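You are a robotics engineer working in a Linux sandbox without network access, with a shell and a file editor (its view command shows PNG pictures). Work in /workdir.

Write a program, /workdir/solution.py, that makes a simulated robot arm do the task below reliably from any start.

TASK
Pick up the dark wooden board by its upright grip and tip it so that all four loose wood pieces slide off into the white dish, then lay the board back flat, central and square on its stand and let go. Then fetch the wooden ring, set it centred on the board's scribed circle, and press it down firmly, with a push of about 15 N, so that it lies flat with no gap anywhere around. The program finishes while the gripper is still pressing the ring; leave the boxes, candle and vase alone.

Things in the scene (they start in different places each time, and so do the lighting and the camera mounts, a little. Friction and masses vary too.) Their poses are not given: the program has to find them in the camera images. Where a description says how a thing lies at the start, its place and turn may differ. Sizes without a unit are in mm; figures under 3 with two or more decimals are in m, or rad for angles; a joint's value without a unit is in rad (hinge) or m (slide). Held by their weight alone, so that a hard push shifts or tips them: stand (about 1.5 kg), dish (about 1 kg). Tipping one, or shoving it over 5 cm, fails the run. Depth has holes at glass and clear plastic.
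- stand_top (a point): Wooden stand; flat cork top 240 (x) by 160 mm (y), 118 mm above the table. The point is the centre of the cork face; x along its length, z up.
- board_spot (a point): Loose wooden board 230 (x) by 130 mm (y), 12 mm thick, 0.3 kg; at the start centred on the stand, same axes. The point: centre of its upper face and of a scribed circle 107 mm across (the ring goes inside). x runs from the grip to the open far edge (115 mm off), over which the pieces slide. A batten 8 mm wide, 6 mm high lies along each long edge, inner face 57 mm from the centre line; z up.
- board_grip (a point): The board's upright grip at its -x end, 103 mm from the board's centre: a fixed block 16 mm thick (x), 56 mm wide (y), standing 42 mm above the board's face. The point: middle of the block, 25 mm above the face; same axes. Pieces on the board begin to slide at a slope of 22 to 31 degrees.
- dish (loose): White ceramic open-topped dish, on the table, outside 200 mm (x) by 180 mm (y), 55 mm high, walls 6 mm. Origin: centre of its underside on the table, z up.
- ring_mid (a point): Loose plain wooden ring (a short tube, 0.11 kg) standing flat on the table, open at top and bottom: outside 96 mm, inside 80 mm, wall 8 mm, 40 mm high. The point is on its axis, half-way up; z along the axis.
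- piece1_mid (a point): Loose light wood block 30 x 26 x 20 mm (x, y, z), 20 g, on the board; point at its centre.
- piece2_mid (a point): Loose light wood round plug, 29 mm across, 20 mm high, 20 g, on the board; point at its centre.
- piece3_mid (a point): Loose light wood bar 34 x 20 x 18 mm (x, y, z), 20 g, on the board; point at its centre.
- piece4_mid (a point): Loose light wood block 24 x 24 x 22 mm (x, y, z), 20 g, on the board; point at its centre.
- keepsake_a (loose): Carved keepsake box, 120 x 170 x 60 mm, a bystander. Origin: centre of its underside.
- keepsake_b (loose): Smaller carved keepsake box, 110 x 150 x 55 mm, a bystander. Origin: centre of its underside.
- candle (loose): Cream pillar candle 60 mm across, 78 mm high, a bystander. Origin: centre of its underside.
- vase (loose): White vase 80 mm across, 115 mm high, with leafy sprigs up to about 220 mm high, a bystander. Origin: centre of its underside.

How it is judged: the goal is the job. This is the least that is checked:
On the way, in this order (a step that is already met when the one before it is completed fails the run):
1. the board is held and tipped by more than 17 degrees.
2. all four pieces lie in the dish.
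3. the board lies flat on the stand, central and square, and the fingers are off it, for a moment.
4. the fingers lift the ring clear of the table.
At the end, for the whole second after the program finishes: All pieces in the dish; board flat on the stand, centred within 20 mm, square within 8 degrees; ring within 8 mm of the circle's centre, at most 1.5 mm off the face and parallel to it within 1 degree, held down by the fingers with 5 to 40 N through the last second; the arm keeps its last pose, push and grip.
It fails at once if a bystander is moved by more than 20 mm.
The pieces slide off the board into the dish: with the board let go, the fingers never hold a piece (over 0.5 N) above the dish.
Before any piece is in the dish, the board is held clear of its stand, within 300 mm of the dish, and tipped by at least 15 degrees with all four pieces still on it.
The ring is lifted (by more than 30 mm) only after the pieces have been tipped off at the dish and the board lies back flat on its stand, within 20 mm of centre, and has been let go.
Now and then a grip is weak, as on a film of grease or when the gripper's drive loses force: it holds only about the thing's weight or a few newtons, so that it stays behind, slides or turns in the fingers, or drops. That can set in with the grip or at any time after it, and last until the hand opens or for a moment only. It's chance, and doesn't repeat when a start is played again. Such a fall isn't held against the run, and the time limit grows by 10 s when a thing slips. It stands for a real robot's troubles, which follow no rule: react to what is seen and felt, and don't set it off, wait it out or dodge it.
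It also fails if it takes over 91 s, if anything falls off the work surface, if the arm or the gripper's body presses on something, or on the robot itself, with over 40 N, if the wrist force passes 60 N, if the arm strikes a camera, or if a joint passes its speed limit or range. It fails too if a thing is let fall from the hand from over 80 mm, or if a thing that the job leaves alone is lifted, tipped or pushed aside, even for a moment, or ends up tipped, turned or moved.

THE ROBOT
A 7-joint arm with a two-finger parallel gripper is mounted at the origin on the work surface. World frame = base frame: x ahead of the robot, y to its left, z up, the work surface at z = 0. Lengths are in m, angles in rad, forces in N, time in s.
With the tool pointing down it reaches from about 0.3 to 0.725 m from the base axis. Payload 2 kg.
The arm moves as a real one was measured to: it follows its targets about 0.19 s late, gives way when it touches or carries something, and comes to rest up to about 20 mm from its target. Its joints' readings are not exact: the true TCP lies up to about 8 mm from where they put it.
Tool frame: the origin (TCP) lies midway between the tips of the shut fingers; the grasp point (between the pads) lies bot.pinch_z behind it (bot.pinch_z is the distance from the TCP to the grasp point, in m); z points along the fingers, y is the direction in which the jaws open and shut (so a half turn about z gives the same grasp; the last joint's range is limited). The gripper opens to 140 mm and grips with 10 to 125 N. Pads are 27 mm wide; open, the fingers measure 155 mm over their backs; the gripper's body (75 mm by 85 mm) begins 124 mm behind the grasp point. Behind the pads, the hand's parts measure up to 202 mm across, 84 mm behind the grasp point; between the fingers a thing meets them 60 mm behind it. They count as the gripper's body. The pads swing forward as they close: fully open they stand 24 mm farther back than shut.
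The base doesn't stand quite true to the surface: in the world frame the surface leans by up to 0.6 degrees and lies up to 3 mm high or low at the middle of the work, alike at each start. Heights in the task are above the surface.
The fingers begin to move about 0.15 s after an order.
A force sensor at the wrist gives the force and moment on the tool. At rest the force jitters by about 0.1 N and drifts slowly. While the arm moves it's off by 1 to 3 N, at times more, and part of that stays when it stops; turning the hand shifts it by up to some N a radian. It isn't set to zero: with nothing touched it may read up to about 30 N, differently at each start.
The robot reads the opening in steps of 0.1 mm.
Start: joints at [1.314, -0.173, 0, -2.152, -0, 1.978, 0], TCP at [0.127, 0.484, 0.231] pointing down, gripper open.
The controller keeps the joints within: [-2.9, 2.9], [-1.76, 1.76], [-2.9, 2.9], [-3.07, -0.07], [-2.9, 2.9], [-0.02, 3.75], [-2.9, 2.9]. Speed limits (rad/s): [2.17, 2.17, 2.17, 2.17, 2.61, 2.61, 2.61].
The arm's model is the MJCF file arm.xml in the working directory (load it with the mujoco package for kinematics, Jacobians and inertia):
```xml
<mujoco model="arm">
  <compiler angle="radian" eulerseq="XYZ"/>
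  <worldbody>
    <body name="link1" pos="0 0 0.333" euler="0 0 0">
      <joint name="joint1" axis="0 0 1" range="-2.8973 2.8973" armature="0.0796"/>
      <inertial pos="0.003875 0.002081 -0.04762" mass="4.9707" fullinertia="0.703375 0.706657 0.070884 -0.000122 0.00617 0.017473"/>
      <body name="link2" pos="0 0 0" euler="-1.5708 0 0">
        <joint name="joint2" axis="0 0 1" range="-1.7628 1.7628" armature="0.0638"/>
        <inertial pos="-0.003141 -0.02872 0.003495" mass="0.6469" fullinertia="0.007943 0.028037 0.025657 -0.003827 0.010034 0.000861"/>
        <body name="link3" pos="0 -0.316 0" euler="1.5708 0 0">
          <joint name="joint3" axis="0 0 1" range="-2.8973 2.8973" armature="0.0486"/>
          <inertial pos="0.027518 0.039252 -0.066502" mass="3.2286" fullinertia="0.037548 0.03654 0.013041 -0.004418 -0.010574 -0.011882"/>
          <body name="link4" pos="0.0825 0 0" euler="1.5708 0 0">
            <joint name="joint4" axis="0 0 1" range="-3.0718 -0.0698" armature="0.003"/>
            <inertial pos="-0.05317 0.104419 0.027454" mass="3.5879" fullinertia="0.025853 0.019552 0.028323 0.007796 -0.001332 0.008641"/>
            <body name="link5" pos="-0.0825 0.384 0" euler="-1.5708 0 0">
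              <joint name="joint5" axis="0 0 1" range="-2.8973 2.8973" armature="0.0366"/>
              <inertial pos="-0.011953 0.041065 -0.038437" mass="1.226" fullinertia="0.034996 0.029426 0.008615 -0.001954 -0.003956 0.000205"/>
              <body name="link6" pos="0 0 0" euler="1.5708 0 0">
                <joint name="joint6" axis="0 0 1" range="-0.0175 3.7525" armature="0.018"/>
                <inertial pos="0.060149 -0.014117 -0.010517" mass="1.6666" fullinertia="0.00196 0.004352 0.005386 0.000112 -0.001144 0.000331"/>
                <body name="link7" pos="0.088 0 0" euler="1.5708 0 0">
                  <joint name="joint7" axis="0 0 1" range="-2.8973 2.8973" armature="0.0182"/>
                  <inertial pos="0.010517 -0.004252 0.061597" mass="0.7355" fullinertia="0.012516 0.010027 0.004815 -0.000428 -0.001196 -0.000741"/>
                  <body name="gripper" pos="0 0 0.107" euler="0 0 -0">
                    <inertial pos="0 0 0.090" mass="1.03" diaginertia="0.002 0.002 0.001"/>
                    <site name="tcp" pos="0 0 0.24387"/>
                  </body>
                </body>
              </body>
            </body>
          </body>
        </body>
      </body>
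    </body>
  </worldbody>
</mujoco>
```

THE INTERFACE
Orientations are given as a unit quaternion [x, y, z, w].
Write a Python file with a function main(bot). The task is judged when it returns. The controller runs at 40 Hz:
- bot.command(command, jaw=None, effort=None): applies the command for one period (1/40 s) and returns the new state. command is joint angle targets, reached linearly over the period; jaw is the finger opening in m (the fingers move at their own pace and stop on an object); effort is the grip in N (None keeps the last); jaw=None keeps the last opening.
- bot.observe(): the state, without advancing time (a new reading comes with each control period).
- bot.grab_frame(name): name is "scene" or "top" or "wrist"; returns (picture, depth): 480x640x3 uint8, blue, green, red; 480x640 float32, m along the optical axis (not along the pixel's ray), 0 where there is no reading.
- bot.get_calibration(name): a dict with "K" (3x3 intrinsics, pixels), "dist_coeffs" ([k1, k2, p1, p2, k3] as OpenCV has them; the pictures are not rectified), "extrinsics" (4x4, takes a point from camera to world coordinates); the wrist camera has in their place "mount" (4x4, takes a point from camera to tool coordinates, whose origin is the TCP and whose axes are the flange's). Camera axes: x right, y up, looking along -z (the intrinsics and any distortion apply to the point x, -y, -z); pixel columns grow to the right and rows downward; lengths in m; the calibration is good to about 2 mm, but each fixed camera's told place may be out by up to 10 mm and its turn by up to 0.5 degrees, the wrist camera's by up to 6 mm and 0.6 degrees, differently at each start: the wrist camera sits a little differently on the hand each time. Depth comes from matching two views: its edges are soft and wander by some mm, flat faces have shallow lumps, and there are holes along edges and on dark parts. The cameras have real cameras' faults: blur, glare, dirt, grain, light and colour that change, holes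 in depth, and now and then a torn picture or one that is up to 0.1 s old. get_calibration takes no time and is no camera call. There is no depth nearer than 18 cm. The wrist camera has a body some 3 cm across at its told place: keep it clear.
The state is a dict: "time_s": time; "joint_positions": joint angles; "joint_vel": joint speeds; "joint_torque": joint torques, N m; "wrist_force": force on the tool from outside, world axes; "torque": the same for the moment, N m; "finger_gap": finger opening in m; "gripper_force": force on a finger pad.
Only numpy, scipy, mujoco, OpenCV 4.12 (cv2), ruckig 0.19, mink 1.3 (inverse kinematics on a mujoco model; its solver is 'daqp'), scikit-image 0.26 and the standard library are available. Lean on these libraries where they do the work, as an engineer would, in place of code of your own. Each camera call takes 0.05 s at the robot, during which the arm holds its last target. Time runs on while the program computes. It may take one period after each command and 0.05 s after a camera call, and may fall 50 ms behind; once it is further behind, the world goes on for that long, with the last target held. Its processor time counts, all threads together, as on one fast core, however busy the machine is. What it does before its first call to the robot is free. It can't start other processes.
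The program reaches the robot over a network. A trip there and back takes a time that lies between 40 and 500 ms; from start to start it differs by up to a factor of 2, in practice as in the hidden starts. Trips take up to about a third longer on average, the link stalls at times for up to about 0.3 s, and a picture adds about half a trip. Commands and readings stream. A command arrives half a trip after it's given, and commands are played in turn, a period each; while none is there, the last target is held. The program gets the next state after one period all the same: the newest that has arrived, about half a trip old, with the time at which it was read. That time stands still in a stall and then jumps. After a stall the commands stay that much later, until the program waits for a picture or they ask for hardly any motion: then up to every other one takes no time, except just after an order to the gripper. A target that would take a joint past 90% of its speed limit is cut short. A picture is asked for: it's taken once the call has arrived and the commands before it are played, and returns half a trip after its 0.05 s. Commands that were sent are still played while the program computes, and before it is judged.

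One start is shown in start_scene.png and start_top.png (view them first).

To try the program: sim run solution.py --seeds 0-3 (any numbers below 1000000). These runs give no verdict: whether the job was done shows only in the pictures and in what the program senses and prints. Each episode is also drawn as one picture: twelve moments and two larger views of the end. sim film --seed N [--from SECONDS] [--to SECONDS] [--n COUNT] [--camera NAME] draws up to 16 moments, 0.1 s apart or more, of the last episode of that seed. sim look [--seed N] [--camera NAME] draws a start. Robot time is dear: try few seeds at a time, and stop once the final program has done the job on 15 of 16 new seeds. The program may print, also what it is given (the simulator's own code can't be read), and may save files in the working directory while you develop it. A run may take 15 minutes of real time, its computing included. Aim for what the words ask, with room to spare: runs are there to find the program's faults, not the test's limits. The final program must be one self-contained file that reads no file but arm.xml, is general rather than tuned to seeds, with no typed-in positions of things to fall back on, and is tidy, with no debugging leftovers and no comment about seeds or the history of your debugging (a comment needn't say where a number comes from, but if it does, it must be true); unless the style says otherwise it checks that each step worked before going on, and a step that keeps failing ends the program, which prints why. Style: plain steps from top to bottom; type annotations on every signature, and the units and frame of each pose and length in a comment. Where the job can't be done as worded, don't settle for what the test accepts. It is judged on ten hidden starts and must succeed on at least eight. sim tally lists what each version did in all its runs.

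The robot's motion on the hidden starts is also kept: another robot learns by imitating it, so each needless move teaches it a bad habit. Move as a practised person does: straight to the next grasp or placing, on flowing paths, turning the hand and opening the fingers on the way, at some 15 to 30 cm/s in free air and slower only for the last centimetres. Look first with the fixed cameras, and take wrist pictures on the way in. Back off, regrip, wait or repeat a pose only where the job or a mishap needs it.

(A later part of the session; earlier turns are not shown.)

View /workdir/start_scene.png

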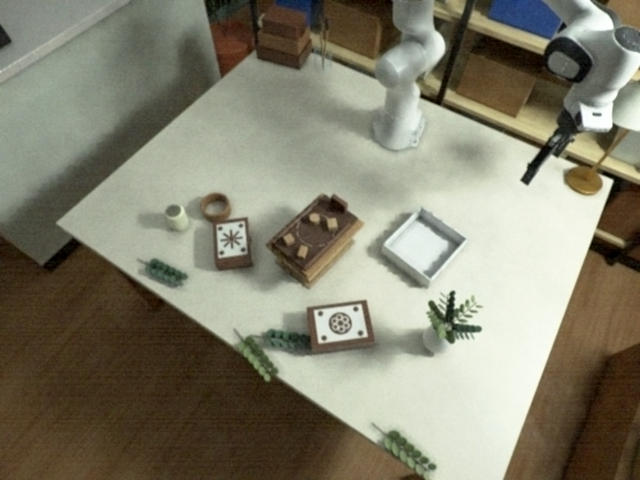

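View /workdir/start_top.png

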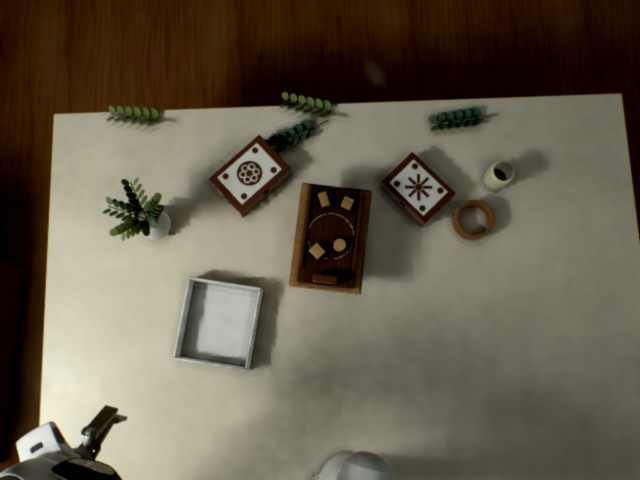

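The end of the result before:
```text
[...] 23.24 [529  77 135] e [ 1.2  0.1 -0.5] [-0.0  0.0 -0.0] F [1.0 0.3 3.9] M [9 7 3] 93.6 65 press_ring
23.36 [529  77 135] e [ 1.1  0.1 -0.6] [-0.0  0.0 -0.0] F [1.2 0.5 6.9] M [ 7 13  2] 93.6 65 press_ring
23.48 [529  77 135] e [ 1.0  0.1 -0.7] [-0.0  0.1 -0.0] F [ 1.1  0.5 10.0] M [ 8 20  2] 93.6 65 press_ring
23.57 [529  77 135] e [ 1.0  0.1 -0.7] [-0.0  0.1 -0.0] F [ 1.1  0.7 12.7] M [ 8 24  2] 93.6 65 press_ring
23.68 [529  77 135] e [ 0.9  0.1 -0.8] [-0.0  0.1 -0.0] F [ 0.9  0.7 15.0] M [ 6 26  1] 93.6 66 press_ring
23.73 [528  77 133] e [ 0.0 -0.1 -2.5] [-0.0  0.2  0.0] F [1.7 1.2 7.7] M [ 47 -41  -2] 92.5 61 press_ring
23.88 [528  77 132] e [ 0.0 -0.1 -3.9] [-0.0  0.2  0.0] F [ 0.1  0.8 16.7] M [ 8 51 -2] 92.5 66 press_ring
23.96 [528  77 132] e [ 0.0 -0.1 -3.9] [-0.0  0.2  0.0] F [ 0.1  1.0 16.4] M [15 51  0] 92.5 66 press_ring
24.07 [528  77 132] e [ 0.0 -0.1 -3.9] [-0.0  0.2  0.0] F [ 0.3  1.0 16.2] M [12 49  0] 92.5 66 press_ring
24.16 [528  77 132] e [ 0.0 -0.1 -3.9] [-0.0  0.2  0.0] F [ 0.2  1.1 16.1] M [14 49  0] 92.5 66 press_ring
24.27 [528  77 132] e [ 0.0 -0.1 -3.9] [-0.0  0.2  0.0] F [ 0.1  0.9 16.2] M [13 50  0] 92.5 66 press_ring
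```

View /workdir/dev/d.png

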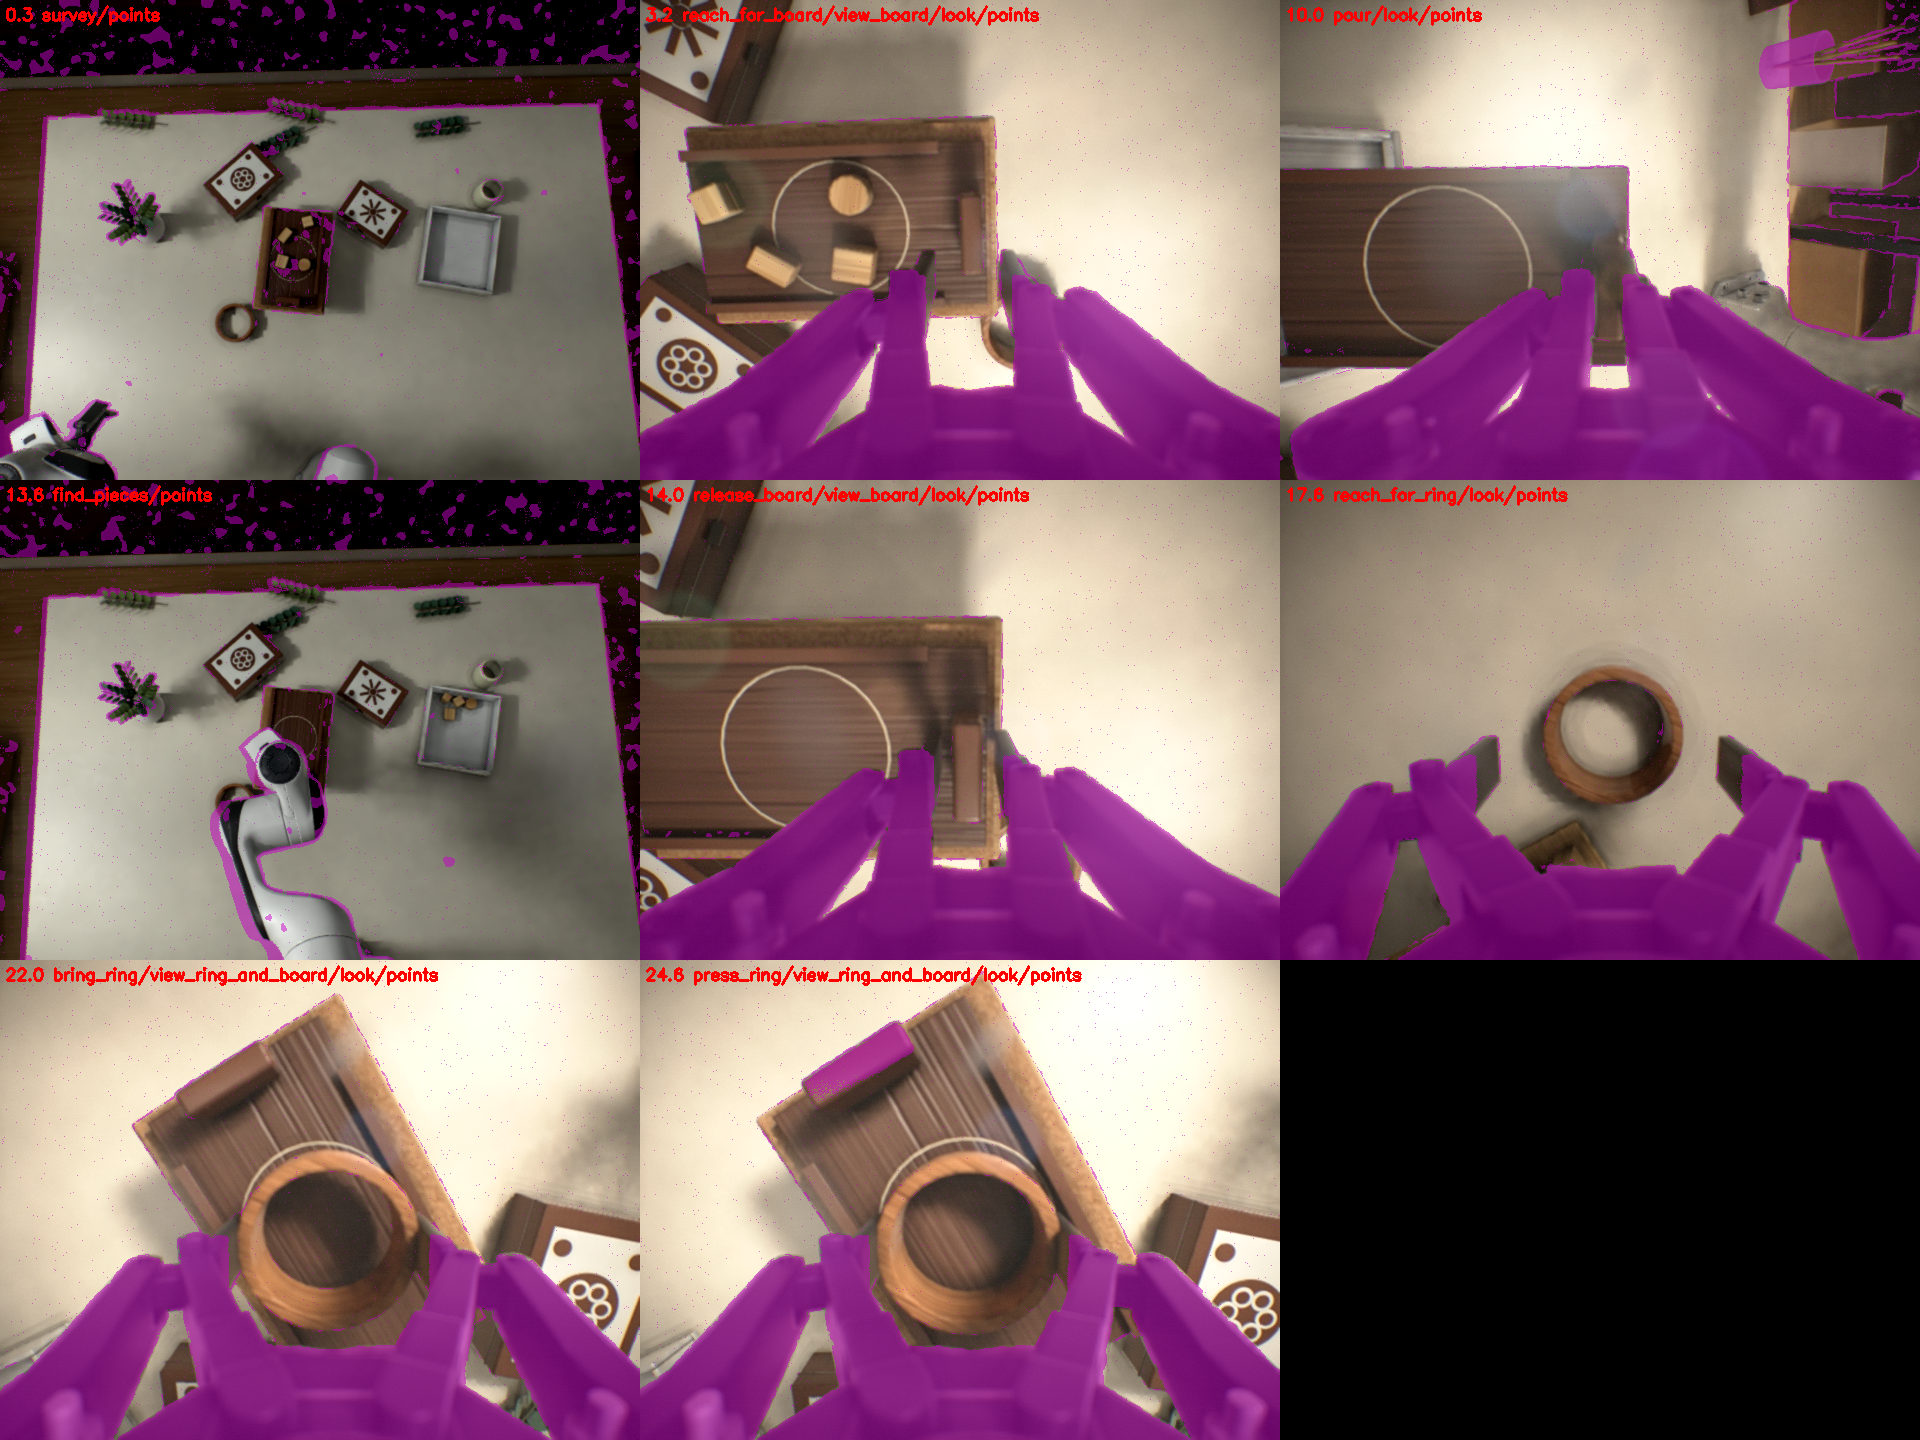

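```bash
cd /workdir && cat solution.py | sed -n 1,600p
```

```bash
cd /workdir && cat solution.py | sed -n 600,1200p
```

```text
"""Tip the pieces off the board into the dish, lay the board back, press the ring on it.

Lengths are in m, angles in rad, forces in N, times in s. A pose is a 4x4 matrix that takes
points from a thing's own frame to the world (robot base) frame, unless its comment names
another frame. Own frames:
  tool   origin at the TCP, z along the fingers, y the way the jaws open
  board  origin at the centre of the scribed circle, x from the grip to the open edge, z up
  ring   origin at the centre of its underside, z up its axis
  dish   origin at the centre of its underside, x along its length, z up
"""
from collections import deque
from dataclasses import dataclass
from typing import Any, Callable

import cv2
import mink
import mujoco
import numpy as np
import ruckig
from scipy.interpolate import BSpline
from scipy.ndimage import (binary_dilation, binary_opening, distance_transform_edt, gaussian_filter1d,
                           grey_opening, label, minimum_filter1d)
from scipy.optimize import least_squares
from scipy.spatial import KDTree
from scipy.spatial.transform import Rotation
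from scipy.special import expit

Array = np.ndarray

# The things (m, each in its own frame).
STAND_HALF = (0.120, 0.080)
STAND_HEIGHT = 0.118
BOARD_HALF = (0.115, 0.065)
BOARD_THICKNESS = 0.012
BATTEN_Y, BATTEN_HALF_WIDTH, BATTEN_HEIGHT = 0.061, 0.004, 0.006
GRIP_X, GRIP_HALF, GRIP_HEIGHT = -0.103, (0.008, 0.028), 0.042
DISH_HALF, DISH_HEIGHT = (0.100, 0.090), 0.055
RING_RADIUS, RING_WALL, RING_HEIGHT = 0.048, 0.008, 0.040
BOARD_WEIGHT, PIECES_WEIGHT, RING_WEIGHT = 2.9, 0.8, 1.1  # N

PERIOD = 0.025  # s
PAD_HALF_WIDTH, FINGER_THICKNESS = 0.0135, 0.008  # m
HAND_LENGTH = 0.35  # m, from the TCP back to the wrist
LEAST_REACH = 0.31  # m from the base's axis; a wrist nearer than this folds the arm onto itself

# The arm, fitted to logs of its motion: a spring at each joint and one at the flange pull it
# towards its target, against dry friction and a steady torque error.
JOINT_STIFFNESS = np.diag([40.0, 30.0, 50.0, 25.0, 35.0, 25.0, 10.0])  # N m/rad
FLANGE_STIFFNESS = np.diag([400.0] * 3 + [15.0] * 3)  # N/m, N m/rad
JOINT_FRICTION = np.array([0.80, 1.00, 0.68, 0.90, 0.76, 0.70, 0.52])  # N m
JOINT_BIAS = np.array([-0.22, -1.50, 0.14, 0.99, -0.16, 0.05, 0.0])  # N m

# How the job is done.
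FREE_SPEED, CARRY_SPEED, NEAR_SPEED = 0.30, 0.24, 0.14  # m/s
BEND_ACCELERATION = 1.0  # m/s^2
BOARD_JAW, RING_JAW, PIECE_JAW = 0.040, 0.124, 0.064  # m, openings on the way in
BOARD_EFFORT, RING_EFFORT, PIECE_EFFORT = 100.0, 60.0, 25.0  # N
BOARD_TCP_HEIGHT, RING_TCP_HEIGHT = 0.010, 0.008  # m, TCP above the board's face, the ring's base
VIEW_HEIGHT = 0.065  # m above a grasp, where the wrist picture is taken
CLEAR_HEIGHT = 0.235  # m, world: a TCP this high passes over everything on the table
BOARD_LIFT = 0.040  # m, the carried board above its place on the stand
POUR_HEIGHT = 0.070  # m, the board's open edge above the table
POUR_TILTS = np.radians([39.0, 46.0, 53.0])  # the steeper ones only if a piece stays on
BUMP = 12.0  # N, a change in wrist force that stops an approach
PUSH = 15.0  # N
BOARD_TRIES, RING_TRIES = 6, 4

# The height map: cell size (m), corner (m, world x and y) and number of cells along x and y.
CELL = 0.005
MAP_CORNER = np.array([0.05, -0.65])
MAP_SHAPE = (160, 260)

MODEL = mujoco.MjModel.from_xml_path("arm.xml")


class Failure(Exception):
    """A step cannot be done; the text says why."""


class Slip(Exception):
    """A grip did not take or did not hold; the step can be tried again."""


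# ------------------------------------------------------------------------------ geometry

def pose_of(position: Any = (0.0, 0.0, 0.0), turn: Any = (0.0, 0.0, 0.0)) -> Array:
    """Pose from a position (m) and a rotation vector (rad), both in the parent frame."""
    pose = np.eye(4)
    pose[:3, :3] = Rotation.from_rotvec(turn).as_matrix()
    pose[:3, 3] = position
    return pose


def upright(position: Any, yaw: float) -> Array:
    """Pose at a position (m, parent frame) with z up and x turned by yaw (rad)."""
    return pose_of(position, (0.0, 0.0, yaw))


def downward(position: Any, yaw: float) -> Array:
    """Pose at a position (m, parent frame) with z down and x turned by yaw (rad)."""
    return upright(position, yaw) @ pose_of(turn=(np.pi, 0.0, 0.0))


def raised(pose: Array, height: float) -> Array:
    """The pose moved by height (m) along the world's z."""
    return pose_of((0.0, 0.0, height)) @ pose


def yaw_of(pose: Array) -> float:
    """Heading of the pose's x axis about the parent's z (rad)."""
    return float(np.arctan2(pose[1, 0], pose[0, 0]))


def lean_of(pose: Array) -> float:
    """Angle between the pose's z axis and the parent's (rad)."""
    return float(np.arccos(np.clip(pose[2, 2], -1.0, 1.0)))


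def turn_between(start: Array, end: Array) -> Array:
    """Rotation vector (rad, parent frame) that takes one pose's axes to the other's."""
    return Rotation.from_matrix(end[:3, :3] @ start[:3, :3].T).as_rotvec()


def relative(frame: Array, pose: Array) -> Array:
    """The pose expressed in the given frame; both come in the same parent frame."""
    return np.linalg.inv(frame) @ pose


def local(frame: Array, points: Array) -> Array:
    """Points (m, parent frame) expressed in the given frame."""
    return (points - frame[:3, 3]) @ frame[:3, :3]


def backed(tool: Array, distance: float) -> Array:
    """The tool pose drawn back along the fingers by distance (m)."""
    return tool @ pose_of((0.0, 0.0, -distance))


def apart(first: Array, second: Array) -> float:
    """Horizontal distance (m) between two poses."""
    return float(np.linalg.norm(first[:2, 3] - second[:2, 3]))


def in_reach(tool: Array) -> bool:
    """Whether a tool pose leaves the wrist far enough from the base."""
    return bool(np.linalg.norm(backed(tool, HAND_LENGTH)[:2, 3]) > LEAST_REACH)


def outside_box(x: Array, y: Array, half: tuple[float, float]) -> Array:
    """How far (m) points lie outside a centred rectangle; negative inside."""
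    return np.maximum(np.abs(x) - half[0], np.abs(y) - half[1])


# ------------------------------------------------------------------------------ motion

def pace(curve: BSpline, speed: float, land: bool, lever: float) -> tuple[Array, Array]:
    """Spline parameters and the path length (m) up to each, stretched where it must go slower.

    Running along the stretched length at speed (m/s) eases the bends and, with land, the end.
    """
    weights = np.array([1, 1, 1, lever, lever, lever])
    shares = np.linspace(0.0, 1.0, 400)
    lengths = np.r_[0.0, np.cumsum(np.linalg.norm(np.diff(curve(shares), axis=0) * weights, axis=1))]
    even, step = np.linspace(0.0, lengths[-1] + 1e-6, 300, retstep=True)
    shares = np.interp(even, lengths, shares)
    bend = np.linalg.norm(np.diff(curve(shares)[:, :3], 2, axis=0), axis=1) / step ** 2  # 1/m
    limit = np.minimum(speed, np.sqrt(BEND_ACCELERATION / (np.pad(bend, 1) + 1e-6)))
    window = min(0.012 / step, 50.0)
    limit = gaussian_filter1d(minimum_filter1d(limit, int(2 * window) + 1), window)
    if land:
        limit = np.minimum(limit, 0.04 + 3.0 * (even[-1] - even))
    return shares, np.r_[0.0, np.cumsum(step * speed / limit[1:])]


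class Arm:
    """Follows tool paths, making up for the arm's friction, sag and load."""

    def __init__(self, bot: Any) -> None:
        self.bot = bot
        self.state = bot.observe()
        self.wanted = mink.Configuration(MODEL, self.state["joint_positions"])
        self.measured = mink.Configuration(MODEL)
        self.reach_task = mink.FrameTask("tcp", "site", 1.0, 0.3, lm_damping=1e-3)
        self.elbow_task = mink.PostureTask(MODEL, [1e-3, 1e-3, 2e-2, 1e-3, 1e-3, 1e-3, 1e-3])
        self.limits = [mink.ConfigurationLimit(MODEL, min_distance_from_limits=0.06)]
        self.target = self.pose()  # where the tool is meant to be
        self.trail = deque([self.wanted.q] * 24, maxlen=24)  # recent wanted joints (rad)
        self.drag = np.zeros(7)  # -1 to 1: the way each joint last moved
        self.trim = np.zeros(7)  # N m, learnt from what error remains
        self.trimming = True  # off while the tool rests on something
        self.surge = np.zeros(7)  # rad/s^2, the wanted joints' smoothed acceleration
        self.lift = 0.0  # N, the upward force to exert: a load's weight, or minus a push
        self.lift_point = np.zeros(3)  # m, tool frame: where that force acts
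        self.jaw: float | None = None  # m
        self.effort = BOARD_EFFORT  # N
        self.width, self.slack = 0.0, 0.0  # m: of the thing gripped, and how sure that is

    def pose(self) -> Array:
        """Tool pose by the joints' readings."""
        self.measured.update(self.state["joint_positions"])
        return self.measured.get_transform_frame_to_world("tcp", "site").as_matrix()

    def gap(self) -> float:
        """Finger opening (m)."""
        return float(self.state["finger_gap"])

    def jacobian(self, point: Array) -> Array:
        """6x7 Jacobian, world axes, of a point (m, world) that moves with the tool."""
        jacobian = np.zeros((6, 7))
        mujoco.mj_jac(MODEL, self.wanted.data, jacobian[:3], jacobian[3:], point,
                      MODEL.body("gripper").id)
        return jacobian

    def speed(self) -> float:
        """Measured speed of the TCP (m/s)."""
        return float(np.linalg.norm(self.jacobian(self.target[:3, 3])[:3] @ self.state["joint_vel"]))

    def stray(self) -> Array:
        """Joint error (rad) to the nearest point of the recent path, so lag does not count."""
        trail = np.array(self.trail)
        errors, steps = trail[:-1] - self.state["joint_positions"], np.diff(trail, axis=0)
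        share = -(errors * steps).sum(1) / ((steps ** 2).sum(1) + 1e-12)
        errors += np.clip(share, 0.0, 1.0)[:, None] * steps
        return errors[np.argmin((errors ** 2).sum(1))]

    def step(self, target: Array) -> None:
        """Spend one period steering the tool to a pose."""
        self.target = target
        before = self.wanted.q
        self.reach_task.set_target(mink.SE3.from_matrix(target))
        self.elbow_task.set_target(before * [1, 1, 0, 1, 1, 1, 1])
        for _ in range(2):
            change = mink.solve_ik(self.wanted, [self.reach_task, self.elbow_task], 1.0, "daqp",
                                   1e-6, limits=self.limits)
            self.wanted.integrate_inplace(change, 1.0)
        joints = self.wanted.q
        self.trail.append(joints)
        if abs(joints[2]) > 0.8 or np.linalg.norm(self.reach_task.compute_error(self.wanted)[:3]) > 0.02:
            raise Failure(f"the place {np.round(target[:3, 3], 2)} is out of the arm's reach")

        flange = self.jacobian(self.wanted.data.body("gripper").xpos)
        stiffness = JOINT_STIFFNESS + flange.T @ FLANGE_STIFFNESS @ flange
        self.drag = np.clip(self.drag + (joints - before) / 0.002, -1.0, 1.0)
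        if self.trimming:
            rush = np.linalg.norm(joints - self.trail[-16]) / (15 * PERIOD)  # rad/s
            calm = 1.0 / (1.0 + (rush / 0.15) ** 2)
            self.trim += PERIOD * (2.0 * calm * stiffness @ self.stray() - (1.0 - calm) * self.trim)
            self.trim = np.clip(self.trim, -1.5, 1.5)
        self.surge += 0.4 * ((joints - 2 * before + self.trail[-3]) / PERIOD ** 2 - self.surge)
        torque = (JOINT_FRICTION * self.drag + JOINT_BIAS + self.trim
                  + 0.8 * self.wanted.get_inertia_matrix() @ self.surge
                  + self.jacobian(target[:3, :3] @ self.lift_point + target[:3, 3])[2] * self.lift)
        lead = (joints - before) * 0.09 / PERIOD  # rad, takes back part of the arm's lag
        self.state = self.bot.command(joints + lead + np.linalg.solve(stiffness, torque),
                                      self.jaw, self.effort)

    def move(self, poses: list[Array], speed: float, stop: Callable[[], bool] = lambda: False,
             land: bool = False, lever: float = 0.2) -> bool:
        """Flow past tool poses, rounding the corners, to rest at the last one.

        speed is in m/s, a turn counting as travel at the end of lever (m); land slows the last
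        centimetres. If stop() turns true the arm brakes on its path and the result is False.
        """
        start = self.target
        corners = np.array([[*p[:3, 3], *turn_between(start, p)] for p in [start, *poses]])
        degree = min(2, len(poses))
        knots = np.pad(np.linspace(0.0, 1.0, len(corners) - degree + 1), degree, "edge")
        curve = BSpline(knots, corners, degree)
        shares, lengths = pace(curve, speed, land, lever)

        timer, order, sample = ruckig.Ruckig(1, PERIOD), ruckig.InputParameter(1), ruckig.OutputParameter(1)
        order.current_position, order.target_position = [0.0], [lengths[-1]]
        order.max_velocity, order.max_acceleration, order.max_jerk = [speed], [0.7], [4.0]
        stopped, result = False, ruckig.Result.Working
        while result == ruckig.Result.Working:
            result = timer.update(order, sample)
            sample.pass_to_input(order)
            point = curve(np.interp(sample.new_position[0], lengths, shares))
            target = pose_of(turn=point[3:]) @ start
            target[:3, 3] = point[:3]
            self.step(target)
            if not stopped and stop():
                stopped = True
                order.control_interface = ruckig.ControlInterface.Velocity
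                order.max_acceleration, order.max_jerk = [1.5], [15.0]
        return not stopped

    def hold(self, seconds: float, until: Callable[[], bool] = lambda: False) -> bool:
        """Keep the target for at most some seconds; True if until() came true."""
        for _ in range(round(seconds / PERIOD)):
            if until():
                return True
            self.step(self.target)
        return False

    def arrive(self, tolerance: float) -> bool:
        """Let the lagging arm come within tolerance (m) of its target and slow down."""
        return self.hold(0.8, lambda: self.speed() < 0.05 and np.linalg.norm(
            self.pose()[:3, 3] - self.target[:3, 3]) < tolerance)

    def carry(self, weight: float, centre: Array) -> None:
        """Bear a weight (N) whose centre is at a point (m, world)."""
        self.lift, self.lift_point = weight, local(self.target, centre)

    def holds(self) -> bool:
        """Whether the fingers are still as far apart as the thing gripped; the pads give a little."""
        return -self.slack - 0.003 < self.gap() - self.width < self.slack

    def firm(self, share: float = 0.75) -> bool:
        """Whether the pads press with at least this share of the effort ordered."""
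        return bool(self.state["gripper_force"] > share * self.effort)

    def grip(self, width: float, effort: float, slack: float = 0.004) -> bool:
        """Close softly with an effort (N); True if firm on a thing of this width, give or take slack (m)."""
        self.width, self.slack, self.effort, self.trimming = width, slack, effort, False
        self.jaw = self.gap()
        while self.jaw > width - slack:
            self.jaw -= 0.006 if self.jaw > width + slack + 0.005 else 0.002
            self.step(self.target)
        self.jaw = 0.0
        return self.hold(1.2, lambda: self.holds() and self.firm(0.85))

    def feels(self, force: float) -> Callable[[], bool]:
        """A test of whether the wrist force has changed by more than force (N) since now."""
        before = self.state["wrist_force"].copy()
        return lambda: bool(np.linalg.norm(self.state["wrist_force"] - before) > force)

    def release(self, opening: float) -> None:
        """Open the fingers to an opening (m)."""
        self.jaw, self.lift = opening, 0.0
        if not self.hold(2.0, lambda: self.gap() > opening - 0.008):
            raise Failure("the fingers do not open")


# ------------------------------------------------------------------------------ seeing

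class Camera:
    """Turns one camera's depth pictures into points."""

    def __init__(self, bot: Any, name: str) -> None:
        self.bot, self.name = bot, name
        calibration = bot.get_calibration(name)
        # The camera's pose: in the tool frame for the wrist camera, else in the world.
        self.pose = np.array(calibration["mount" if name == "wrist" else "extrinsics"])
        self.stride = 2 if name == "wrist" else 1
        self.colours = np.zeros((0, 3))  # blue, green, red of each point last taken
        rows, columns = np.mgrid[0:480:self.stride, 0:640:self.stride]
        pixels = np.stack([columns, rows], -1).reshape(-1, 1, 2).astype(np.float32)
        flat = cv2.undistortPoints(pixels, calibration["K"], calibration["dist_coeffs"])[:, 0]
        self.rays = np.c_[flat[:, 0], -flat[:, 1], -np.ones(len(flat))]

    def points(self) -> Array:
        """Take a picture: Nx3 points (m), in the frame that self.pose is given in."""
        picture, depth = (image[::self.stride, ::self.stride] for image in self.bot.grab_frame(self.name))
        depth = depth.ravel()
        seen = depth > 0
        self.colours = picture.reshape(-1, 3)[seen]
        return (self.rays[seen] * depth[seen, None]) @ self.pose[:3, :3].T + self.pose[:3, 3]


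def fit_plane(points: Array, band: float) -> Array:
    """(a, b, c) of the plane z = a x + b y + c (m) through the points within band (m) of it."""
    design = np.c_[points[:, :2], np.ones(len(points))]
    plane = np.array([0.0, 0.0, np.median(points[:, 2])])
    for width in (3 * band, band, band):
        near = np.abs(points[:, 2] - design @ plane) < width
        plane = np.linalg.lstsq(design[near], points[near, 2], rcond=None)[0]
    return plane


def rasterise(points: Array) -> Array:
    """Map of the greatest z (m) of the points (m, world) in each cell; NaN where there is none."""
    cells = np.floor((points[:, :2] - MAP_CORNER) / CELL).astype(int)
    keep = ((cells >= 0) & (cells < MAP_SHAPE)).all(1)
    heights = np.full(MAP_SHAPE, np.nan, np.float32)
    np.fmax.at(heights, tuple(cells[keep].T), points[keep, 2])
    return heights


def above_table(points: Array) -> Array:
    """Points (m, world) with z turned into height above the table, which most of them lie on."""
    table = fit_plane(points[np.abs(points[:, 2]) < 0.04][::20], 0.008)
    return np.c_[points[:, :2], points[:, 2] - points[:, :2] @ table[:2] - table[2]]


def height_map(points: Array) -> Array:
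    """Map of heights (m) above the table, from points (m, world); the arm is left out."""
    return rasterise(above_table(points[points[:, 2] < 0.25]))


def wood_map(points: Array, colours: Array) -> Array:
    """Map of the heights (m) above the table of those points (m, world) coloured like wood."""
    points = above_table(points)
    warmth = np.log((colours[:, 2] + 8.0) / (colours[:, 0] + 8.0))
    table = np.median(warmth[np.abs(points[:, 2]) < 0.008][::20])
    return rasterise(points[(warmth > table + 0.15) & (points[:, 2] < 0.25)])


def map_points(heights: Array, above: float) -> Array:
    """Nx3 points (m, world) of the map cells that are higher than above (m)."""
    cells = np.argwhere(heights > above)
    return np.c_[MAP_CORNER + (cells + 0.5) * CELL, heights[tuple(cells.T)]]


def match_outline(evidence: Array, masks: Callable[[Array, Array], tuple[Array, Array]],
                  yaws: Array, reach: float) -> tuple[float, Array]:
    """Score (at most 1) and pose on the table of a shape's best match in a map of 0 to 1.

    masks(x, y) tells where, in the shape's frame (m), the map should be 1 and where 0;
    reach (m) is the shape's radius.
    """
    x, y = np.mgrid[-round(reach / CELL):round(reach / CELL) + 1,
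                    -round(reach / CELL):round(reach / CELL) + 1] * CELL
    best = (-1.0, np.eye(4))
    for yaw in yaws:
        high, low = masks(x * np.cos(yaw) + y * np.sin(yaw), y * np.cos(yaw) - x * np.sin(yaw))
        scores = cv2.filter2D(evidence.astype(np.float32), -1, high / high.sum() - low / low.sum(),
                              borderType=cv2.BORDER_CONSTANT)
        cell = np.array(np.unravel_index(scores.argmax(), scores.shape))
        if scores.max() > best[0]:
            best = (float(scores.max()), upright([*MAP_CORNER + (cell + 0.5) * CELL, 0.0], yaw))
    return best


def spot_board(heights: Array) -> tuple[float, Array]:
    """Score and rough pose of the board on its stand, the grip at the end nearer the robot."""
    def masks(x: Array, y: Array) -> tuple[Array, Array]:
        outside = outside_box(x, y, STAND_HALF)
        return outside < 0, np.abs(outside - 0.012) < 0.012

    score, stand = match_outline(np.abs(heights - 0.14) < 0.04, masks,
                                 np.radians(np.arange(-90, 90, 7.5)), 0.17)
    return score, raised(stand, STAND_HEIGHT + BOARD_THICKNESS)


def spot_dish(heights: Array) -> tuple[float, Array]:
    """Score and rough pose of the dish."""
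    def masks(x: Array, y: Array) -> tuple[Array, Array]:
        outside = outside_box(x, y, DISH_HALF)
        return np.abs(outside + 0.003) < 0.006, outside < -0.02

    return match_outline(np.nan_to_num(np.clip((heights - 0.012) / 0.015, 0, 1)), masks,
                         np.radians(np.arange(-90, 90, 6.0)), 0.14)


def spot_ring(heights: Array) -> tuple[float, Array]:
    """Score and rough pose of the ring, standing on the table or on anything else."""
    def masks(x: Array, y: Array) -> tuple[Array, Array]:
        outside = np.hypot(x, y) - RING_RADIUS
        return (np.abs(outside + RING_WALL / 2) < 0.005,
                (outside < -0.018) | (np.abs(outside - 0.016) < 0.006))

    nearest = distance_transform_edt(np.isnan(heights), return_distances=False, return_indices=True)
    filled = heights[tuple(nearest)]
    ground = grey_opening(filled, size=(7, 7))
    score, ring = match_outline(np.clip((filled - ground - 0.008) / 0.012, 0, 1), masks, np.zeros(1), 0.075)
    return score, raised(ring, float(ground[tuple(((ring[:2, 3] - MAP_CORNER) / CELL).astype(int))]))


def board_relief(x: Array, y: Array, blur: float) -> Array:
    """Height (m) of the board's top at x, y (m, board frame), its edges blurred by blur (m)."""
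    slab = expit(-outside_box(x, y, BOARD_HALF) / blur)
    battens = expit(-outside_box(x - 0.020, np.abs(y) - BATTEN_Y, (0.095, BATTEN_HALF_WIDTH)) / blur)
    grip = expit(-outside_box(x - GRIP_X, y, GRIP_HALF) / blur)
    return BOARD_THICKNESS * (slab - 1.0) + BATTEN_HEIGHT * battens + GRIP_HEIGHT * grip


def fit_board(points: Array, guess: Array) -> Array | None:
    """The board's pose from wrist points (m, world) near a guess; None if it is not there."""
    pose = guess
    seen = local(pose, points)
    face = seen[(outside_box(*seen.T[:2], BOARD_HALF) < -0.02) & (np.abs(seen[:, 2]) < 0.06)]
    if len(face) < 300:
        return None
    a, b, c = fit_plane(face, 0.003)
    pose = pose @ pose_of((0.0, 0.0, c), (np.arctan(b), -np.arctan(a), 0.0))
    for blur, margin, count in ((0.006, 0.04, 1200), (0.003, 0.02, 1500), (0.001, 0.01, 4000)):
        seen = local(pose, points)
        seen = seen[(outside_box(*seen.T[:2], BOARD_HALF) < margin)
                    & (np.abs(seen[:, 2] - 0.01) < 0.04)]
        seen = seen[::len(seen) // count + 1]

        def misfit(shift: Array) -> Array:
            x, y, z = local(upright((*shift[:2], 0.0), shift[2]), seen).T
            return np.maximum(z, -BOARD_THICKNESS) - board_relief(x, y, blur)

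        fit = least_squares(misfit, np.zeros(3), loss="cauchy", f_scale=blur + 0.001,
                            x_scale=[0.01, 0.01, 0.1], ftol=1e-4, max_nfev=15)
        pose = pose @ upright((*fit.x[:2], 0.0), fit.x[2])
    return pose if np.mean(np.abs(fit.fun) < 0.003) > 0.55 else None


def search_board(points: Array) -> Array | None:
    """The board's pose, wherever it lies face up among wrist points (m, world); else None."""
    def masks(x: Array, y: Array) -> tuple[Array, Array]:
        outside = outside_box(x, y, BOARD_HALF)
        return outside < -0.008, np.abs(outside - 0.012) < 0.008

    def has_grip_and_edges(board: Array) -> bool:
        x, y, z = local(board, points).T
        grip = z[outside_box(x - GRIP_X, y, GRIP_HALF) < -0.002]
        beyond = z[(np.abs(outside_box(x, y, BOARD_HALF) - 0.008) < 0.004) & (z < 0.06)]
        return (np.sum(np.abs(grip - GRIP_HEIGHT) < 0.004) > max(25, 0.4 * len(grip))
                and np.sum(beyond < -0.007) > 0.5 * len(beyond))

    random = np.random.default_rng(0)
    rest = points[np.abs(above_table(points)[:, 2] - 0.107) < 0.10][::3]
    for _ in range(7):  # the largest flat faces in turn, each found by RANSAC
        if len(rest) < 150:
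            break
        firsts = rest[random.integers(len(rest), size=150)]
        others = rest[KDTree(rest).query(firsts, 100)[1][:, random.integers(30, 100, size=2)]]
        normals = np.cross(others[:, 0] - firsts, others[:, 1] - firsts)
        normals /= np.copysign(np.linalg.norm(normals, axis=1) + 1e-12, normals[:, 2])[:, None]
        on_face = np.abs(rest @ normals.T - (firsts * normals).sum(1)) < 0.003
        best = np.argmax(on_face.sum(0) * (normals[:, 2] > 0.6))
        centre, rest = rest[on_face[:, best]].mean(0), rest[~on_face[:, best]]
        turn = Rotation.align_vectors([normals[best]], [[0.0, 0.0, 1.0]])[0].as_rotvec()
        face = pose_of(centre, turn) @ pose_of((-centre[0], -centre[1], 0.0))
        level = np.abs(rasterise(local(face, points)) - 0.002) < 0.007
        score, guess = match_outline(level, masks, np.radians(np.arange(-90, 90, 10)), 0.16)
        for flip in (0.0, np.pi) if score > 0.35 else ():
            board = fit_board(points, face @ guess @ upright((0.0, 0.0, 0.0), flip))
            if board is not None and has_grip_and_edges(board):
                return board
    return None


def fit_rim(points: Array, guess: Array) -> Array | None:
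    """The ring's pose from wrist points (m, world) on its rim; None if it is not there."""
    middle = RING_RADIUS - RING_WALL / 2
    pose = guess @ pose_of((0.0, 0.0, RING_HEIGHT))
    for across, depth in ((0.03, 0.018), (0.008, 0.008), (0.005, 0.003)):
        seen = local(pose, points)
        seen = seen[(np.abs(np.hypot(*seen.T[:2]) - middle) < across) & (np.abs(seen[:, 2]) < depth)]
        if len(seen) < 100:
            return None

        def misfit(shift: Array) -> Array:
            x, y, z = local(pose_of(shift[:3], (*shift[3:], 0.0)), seen).T
            return np.r_[0.4 * (np.hypot(x, y) - middle), z]

        fit = least_squares(misfit, np.zeros(5), loss="cauchy", f_scale=depth / 3,
                            x_scale=[0.01] * 3 + [0.2] * 2, ftol=1e-4, max_nfev=15)
        pose = pose @ pose_of(fit.x[:3], (*fit.x[3:], 0.0))
    sectors = np.unique(np.floor(np.arctan2(seen[:, 1], seen[:, 0]) / np.radians(15)))
    return pose @ pose_of((0.0, 0.0, -RING_HEIGHT)) if len(sectors) >= 12 else None


def align_wrist_camera(wrist: Camera, points: Array, gap: float) -> Array:
    """Correct the camera's told place by where it sees the finger pads.

    points (m, tool frame) are from a picture with empty fingers at gap (m); they are
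    returned corrected.
    """
    x, y, z = points.T
    pads = [points[(np.abs(x) < 0.025) & (np.abs(side * y - gap / 2) < 0.018) & (np.abs(z + 0.03) < 0.025)]
            for side in (1, -1)]
    if min(len(pad) for pad in pads) < 40:
        return points
    error = np.array([np.percentile(np.vstack(pads)[:, 0], 5) + PAD_HALF_WIDTH,
                      (np.percentile(pads[0][:, 1], 20) + np.percentile(pads[1][:, 1], 80)) / 2, 0.0])
    wrist.pose[:3, 3] -= error
    return points - error


def look(arm: Arm, wrist: Camera, align: bool = False) -> tuple[Array, Array]:
    """Wrist picture as the arm slows: its points (m, world) less the fingers, and the tool pose."""
    arm.hold(0.8, lambda: arm.speed() < 0.025 and np.linalg.norm(
        arm.pose()[:3, 3] - arm.target[:3, 3]) < 0.012)
    points = wrist.points()
    arm.state = arm.bot.observe()
    if align:
        points = align_wrist_camera(wrist, points, arm.gap())
    x, y, z = points.T
    points = points[(np.abs(x) > PAD_HALF_WIDTH + 0.005) | (np.abs(y) < arm.gap() / 2 - 0.002) | (z > 0.004)]
    tool = arm.pose()
    return points @ tool[:3, :3].T + tool[:3, 3], tool


# ------------------------------------------------------------------------------ shared by the steps

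@dataclass
class Cameras:
    """The robot's three cameras."""
    top: Camera
    side: Camera
    wrist: Camera


@dataclass
class Scene:
    """What is known of the table, in the world frame."""
    home: Array  # the board's pose when central on its stand
    dish: Array  # pose
    ring: Array  # pose
    tall: Array  # Nx3 points (m) on the tops of things that could be in the way
    camera: Camera  # the fixed camera that the maps come from
    bare: Array  # map of the cells in which anything of wood must be a fallen piece
    shift: Array  # m, takes a place on the maps to where the arm finds it
```

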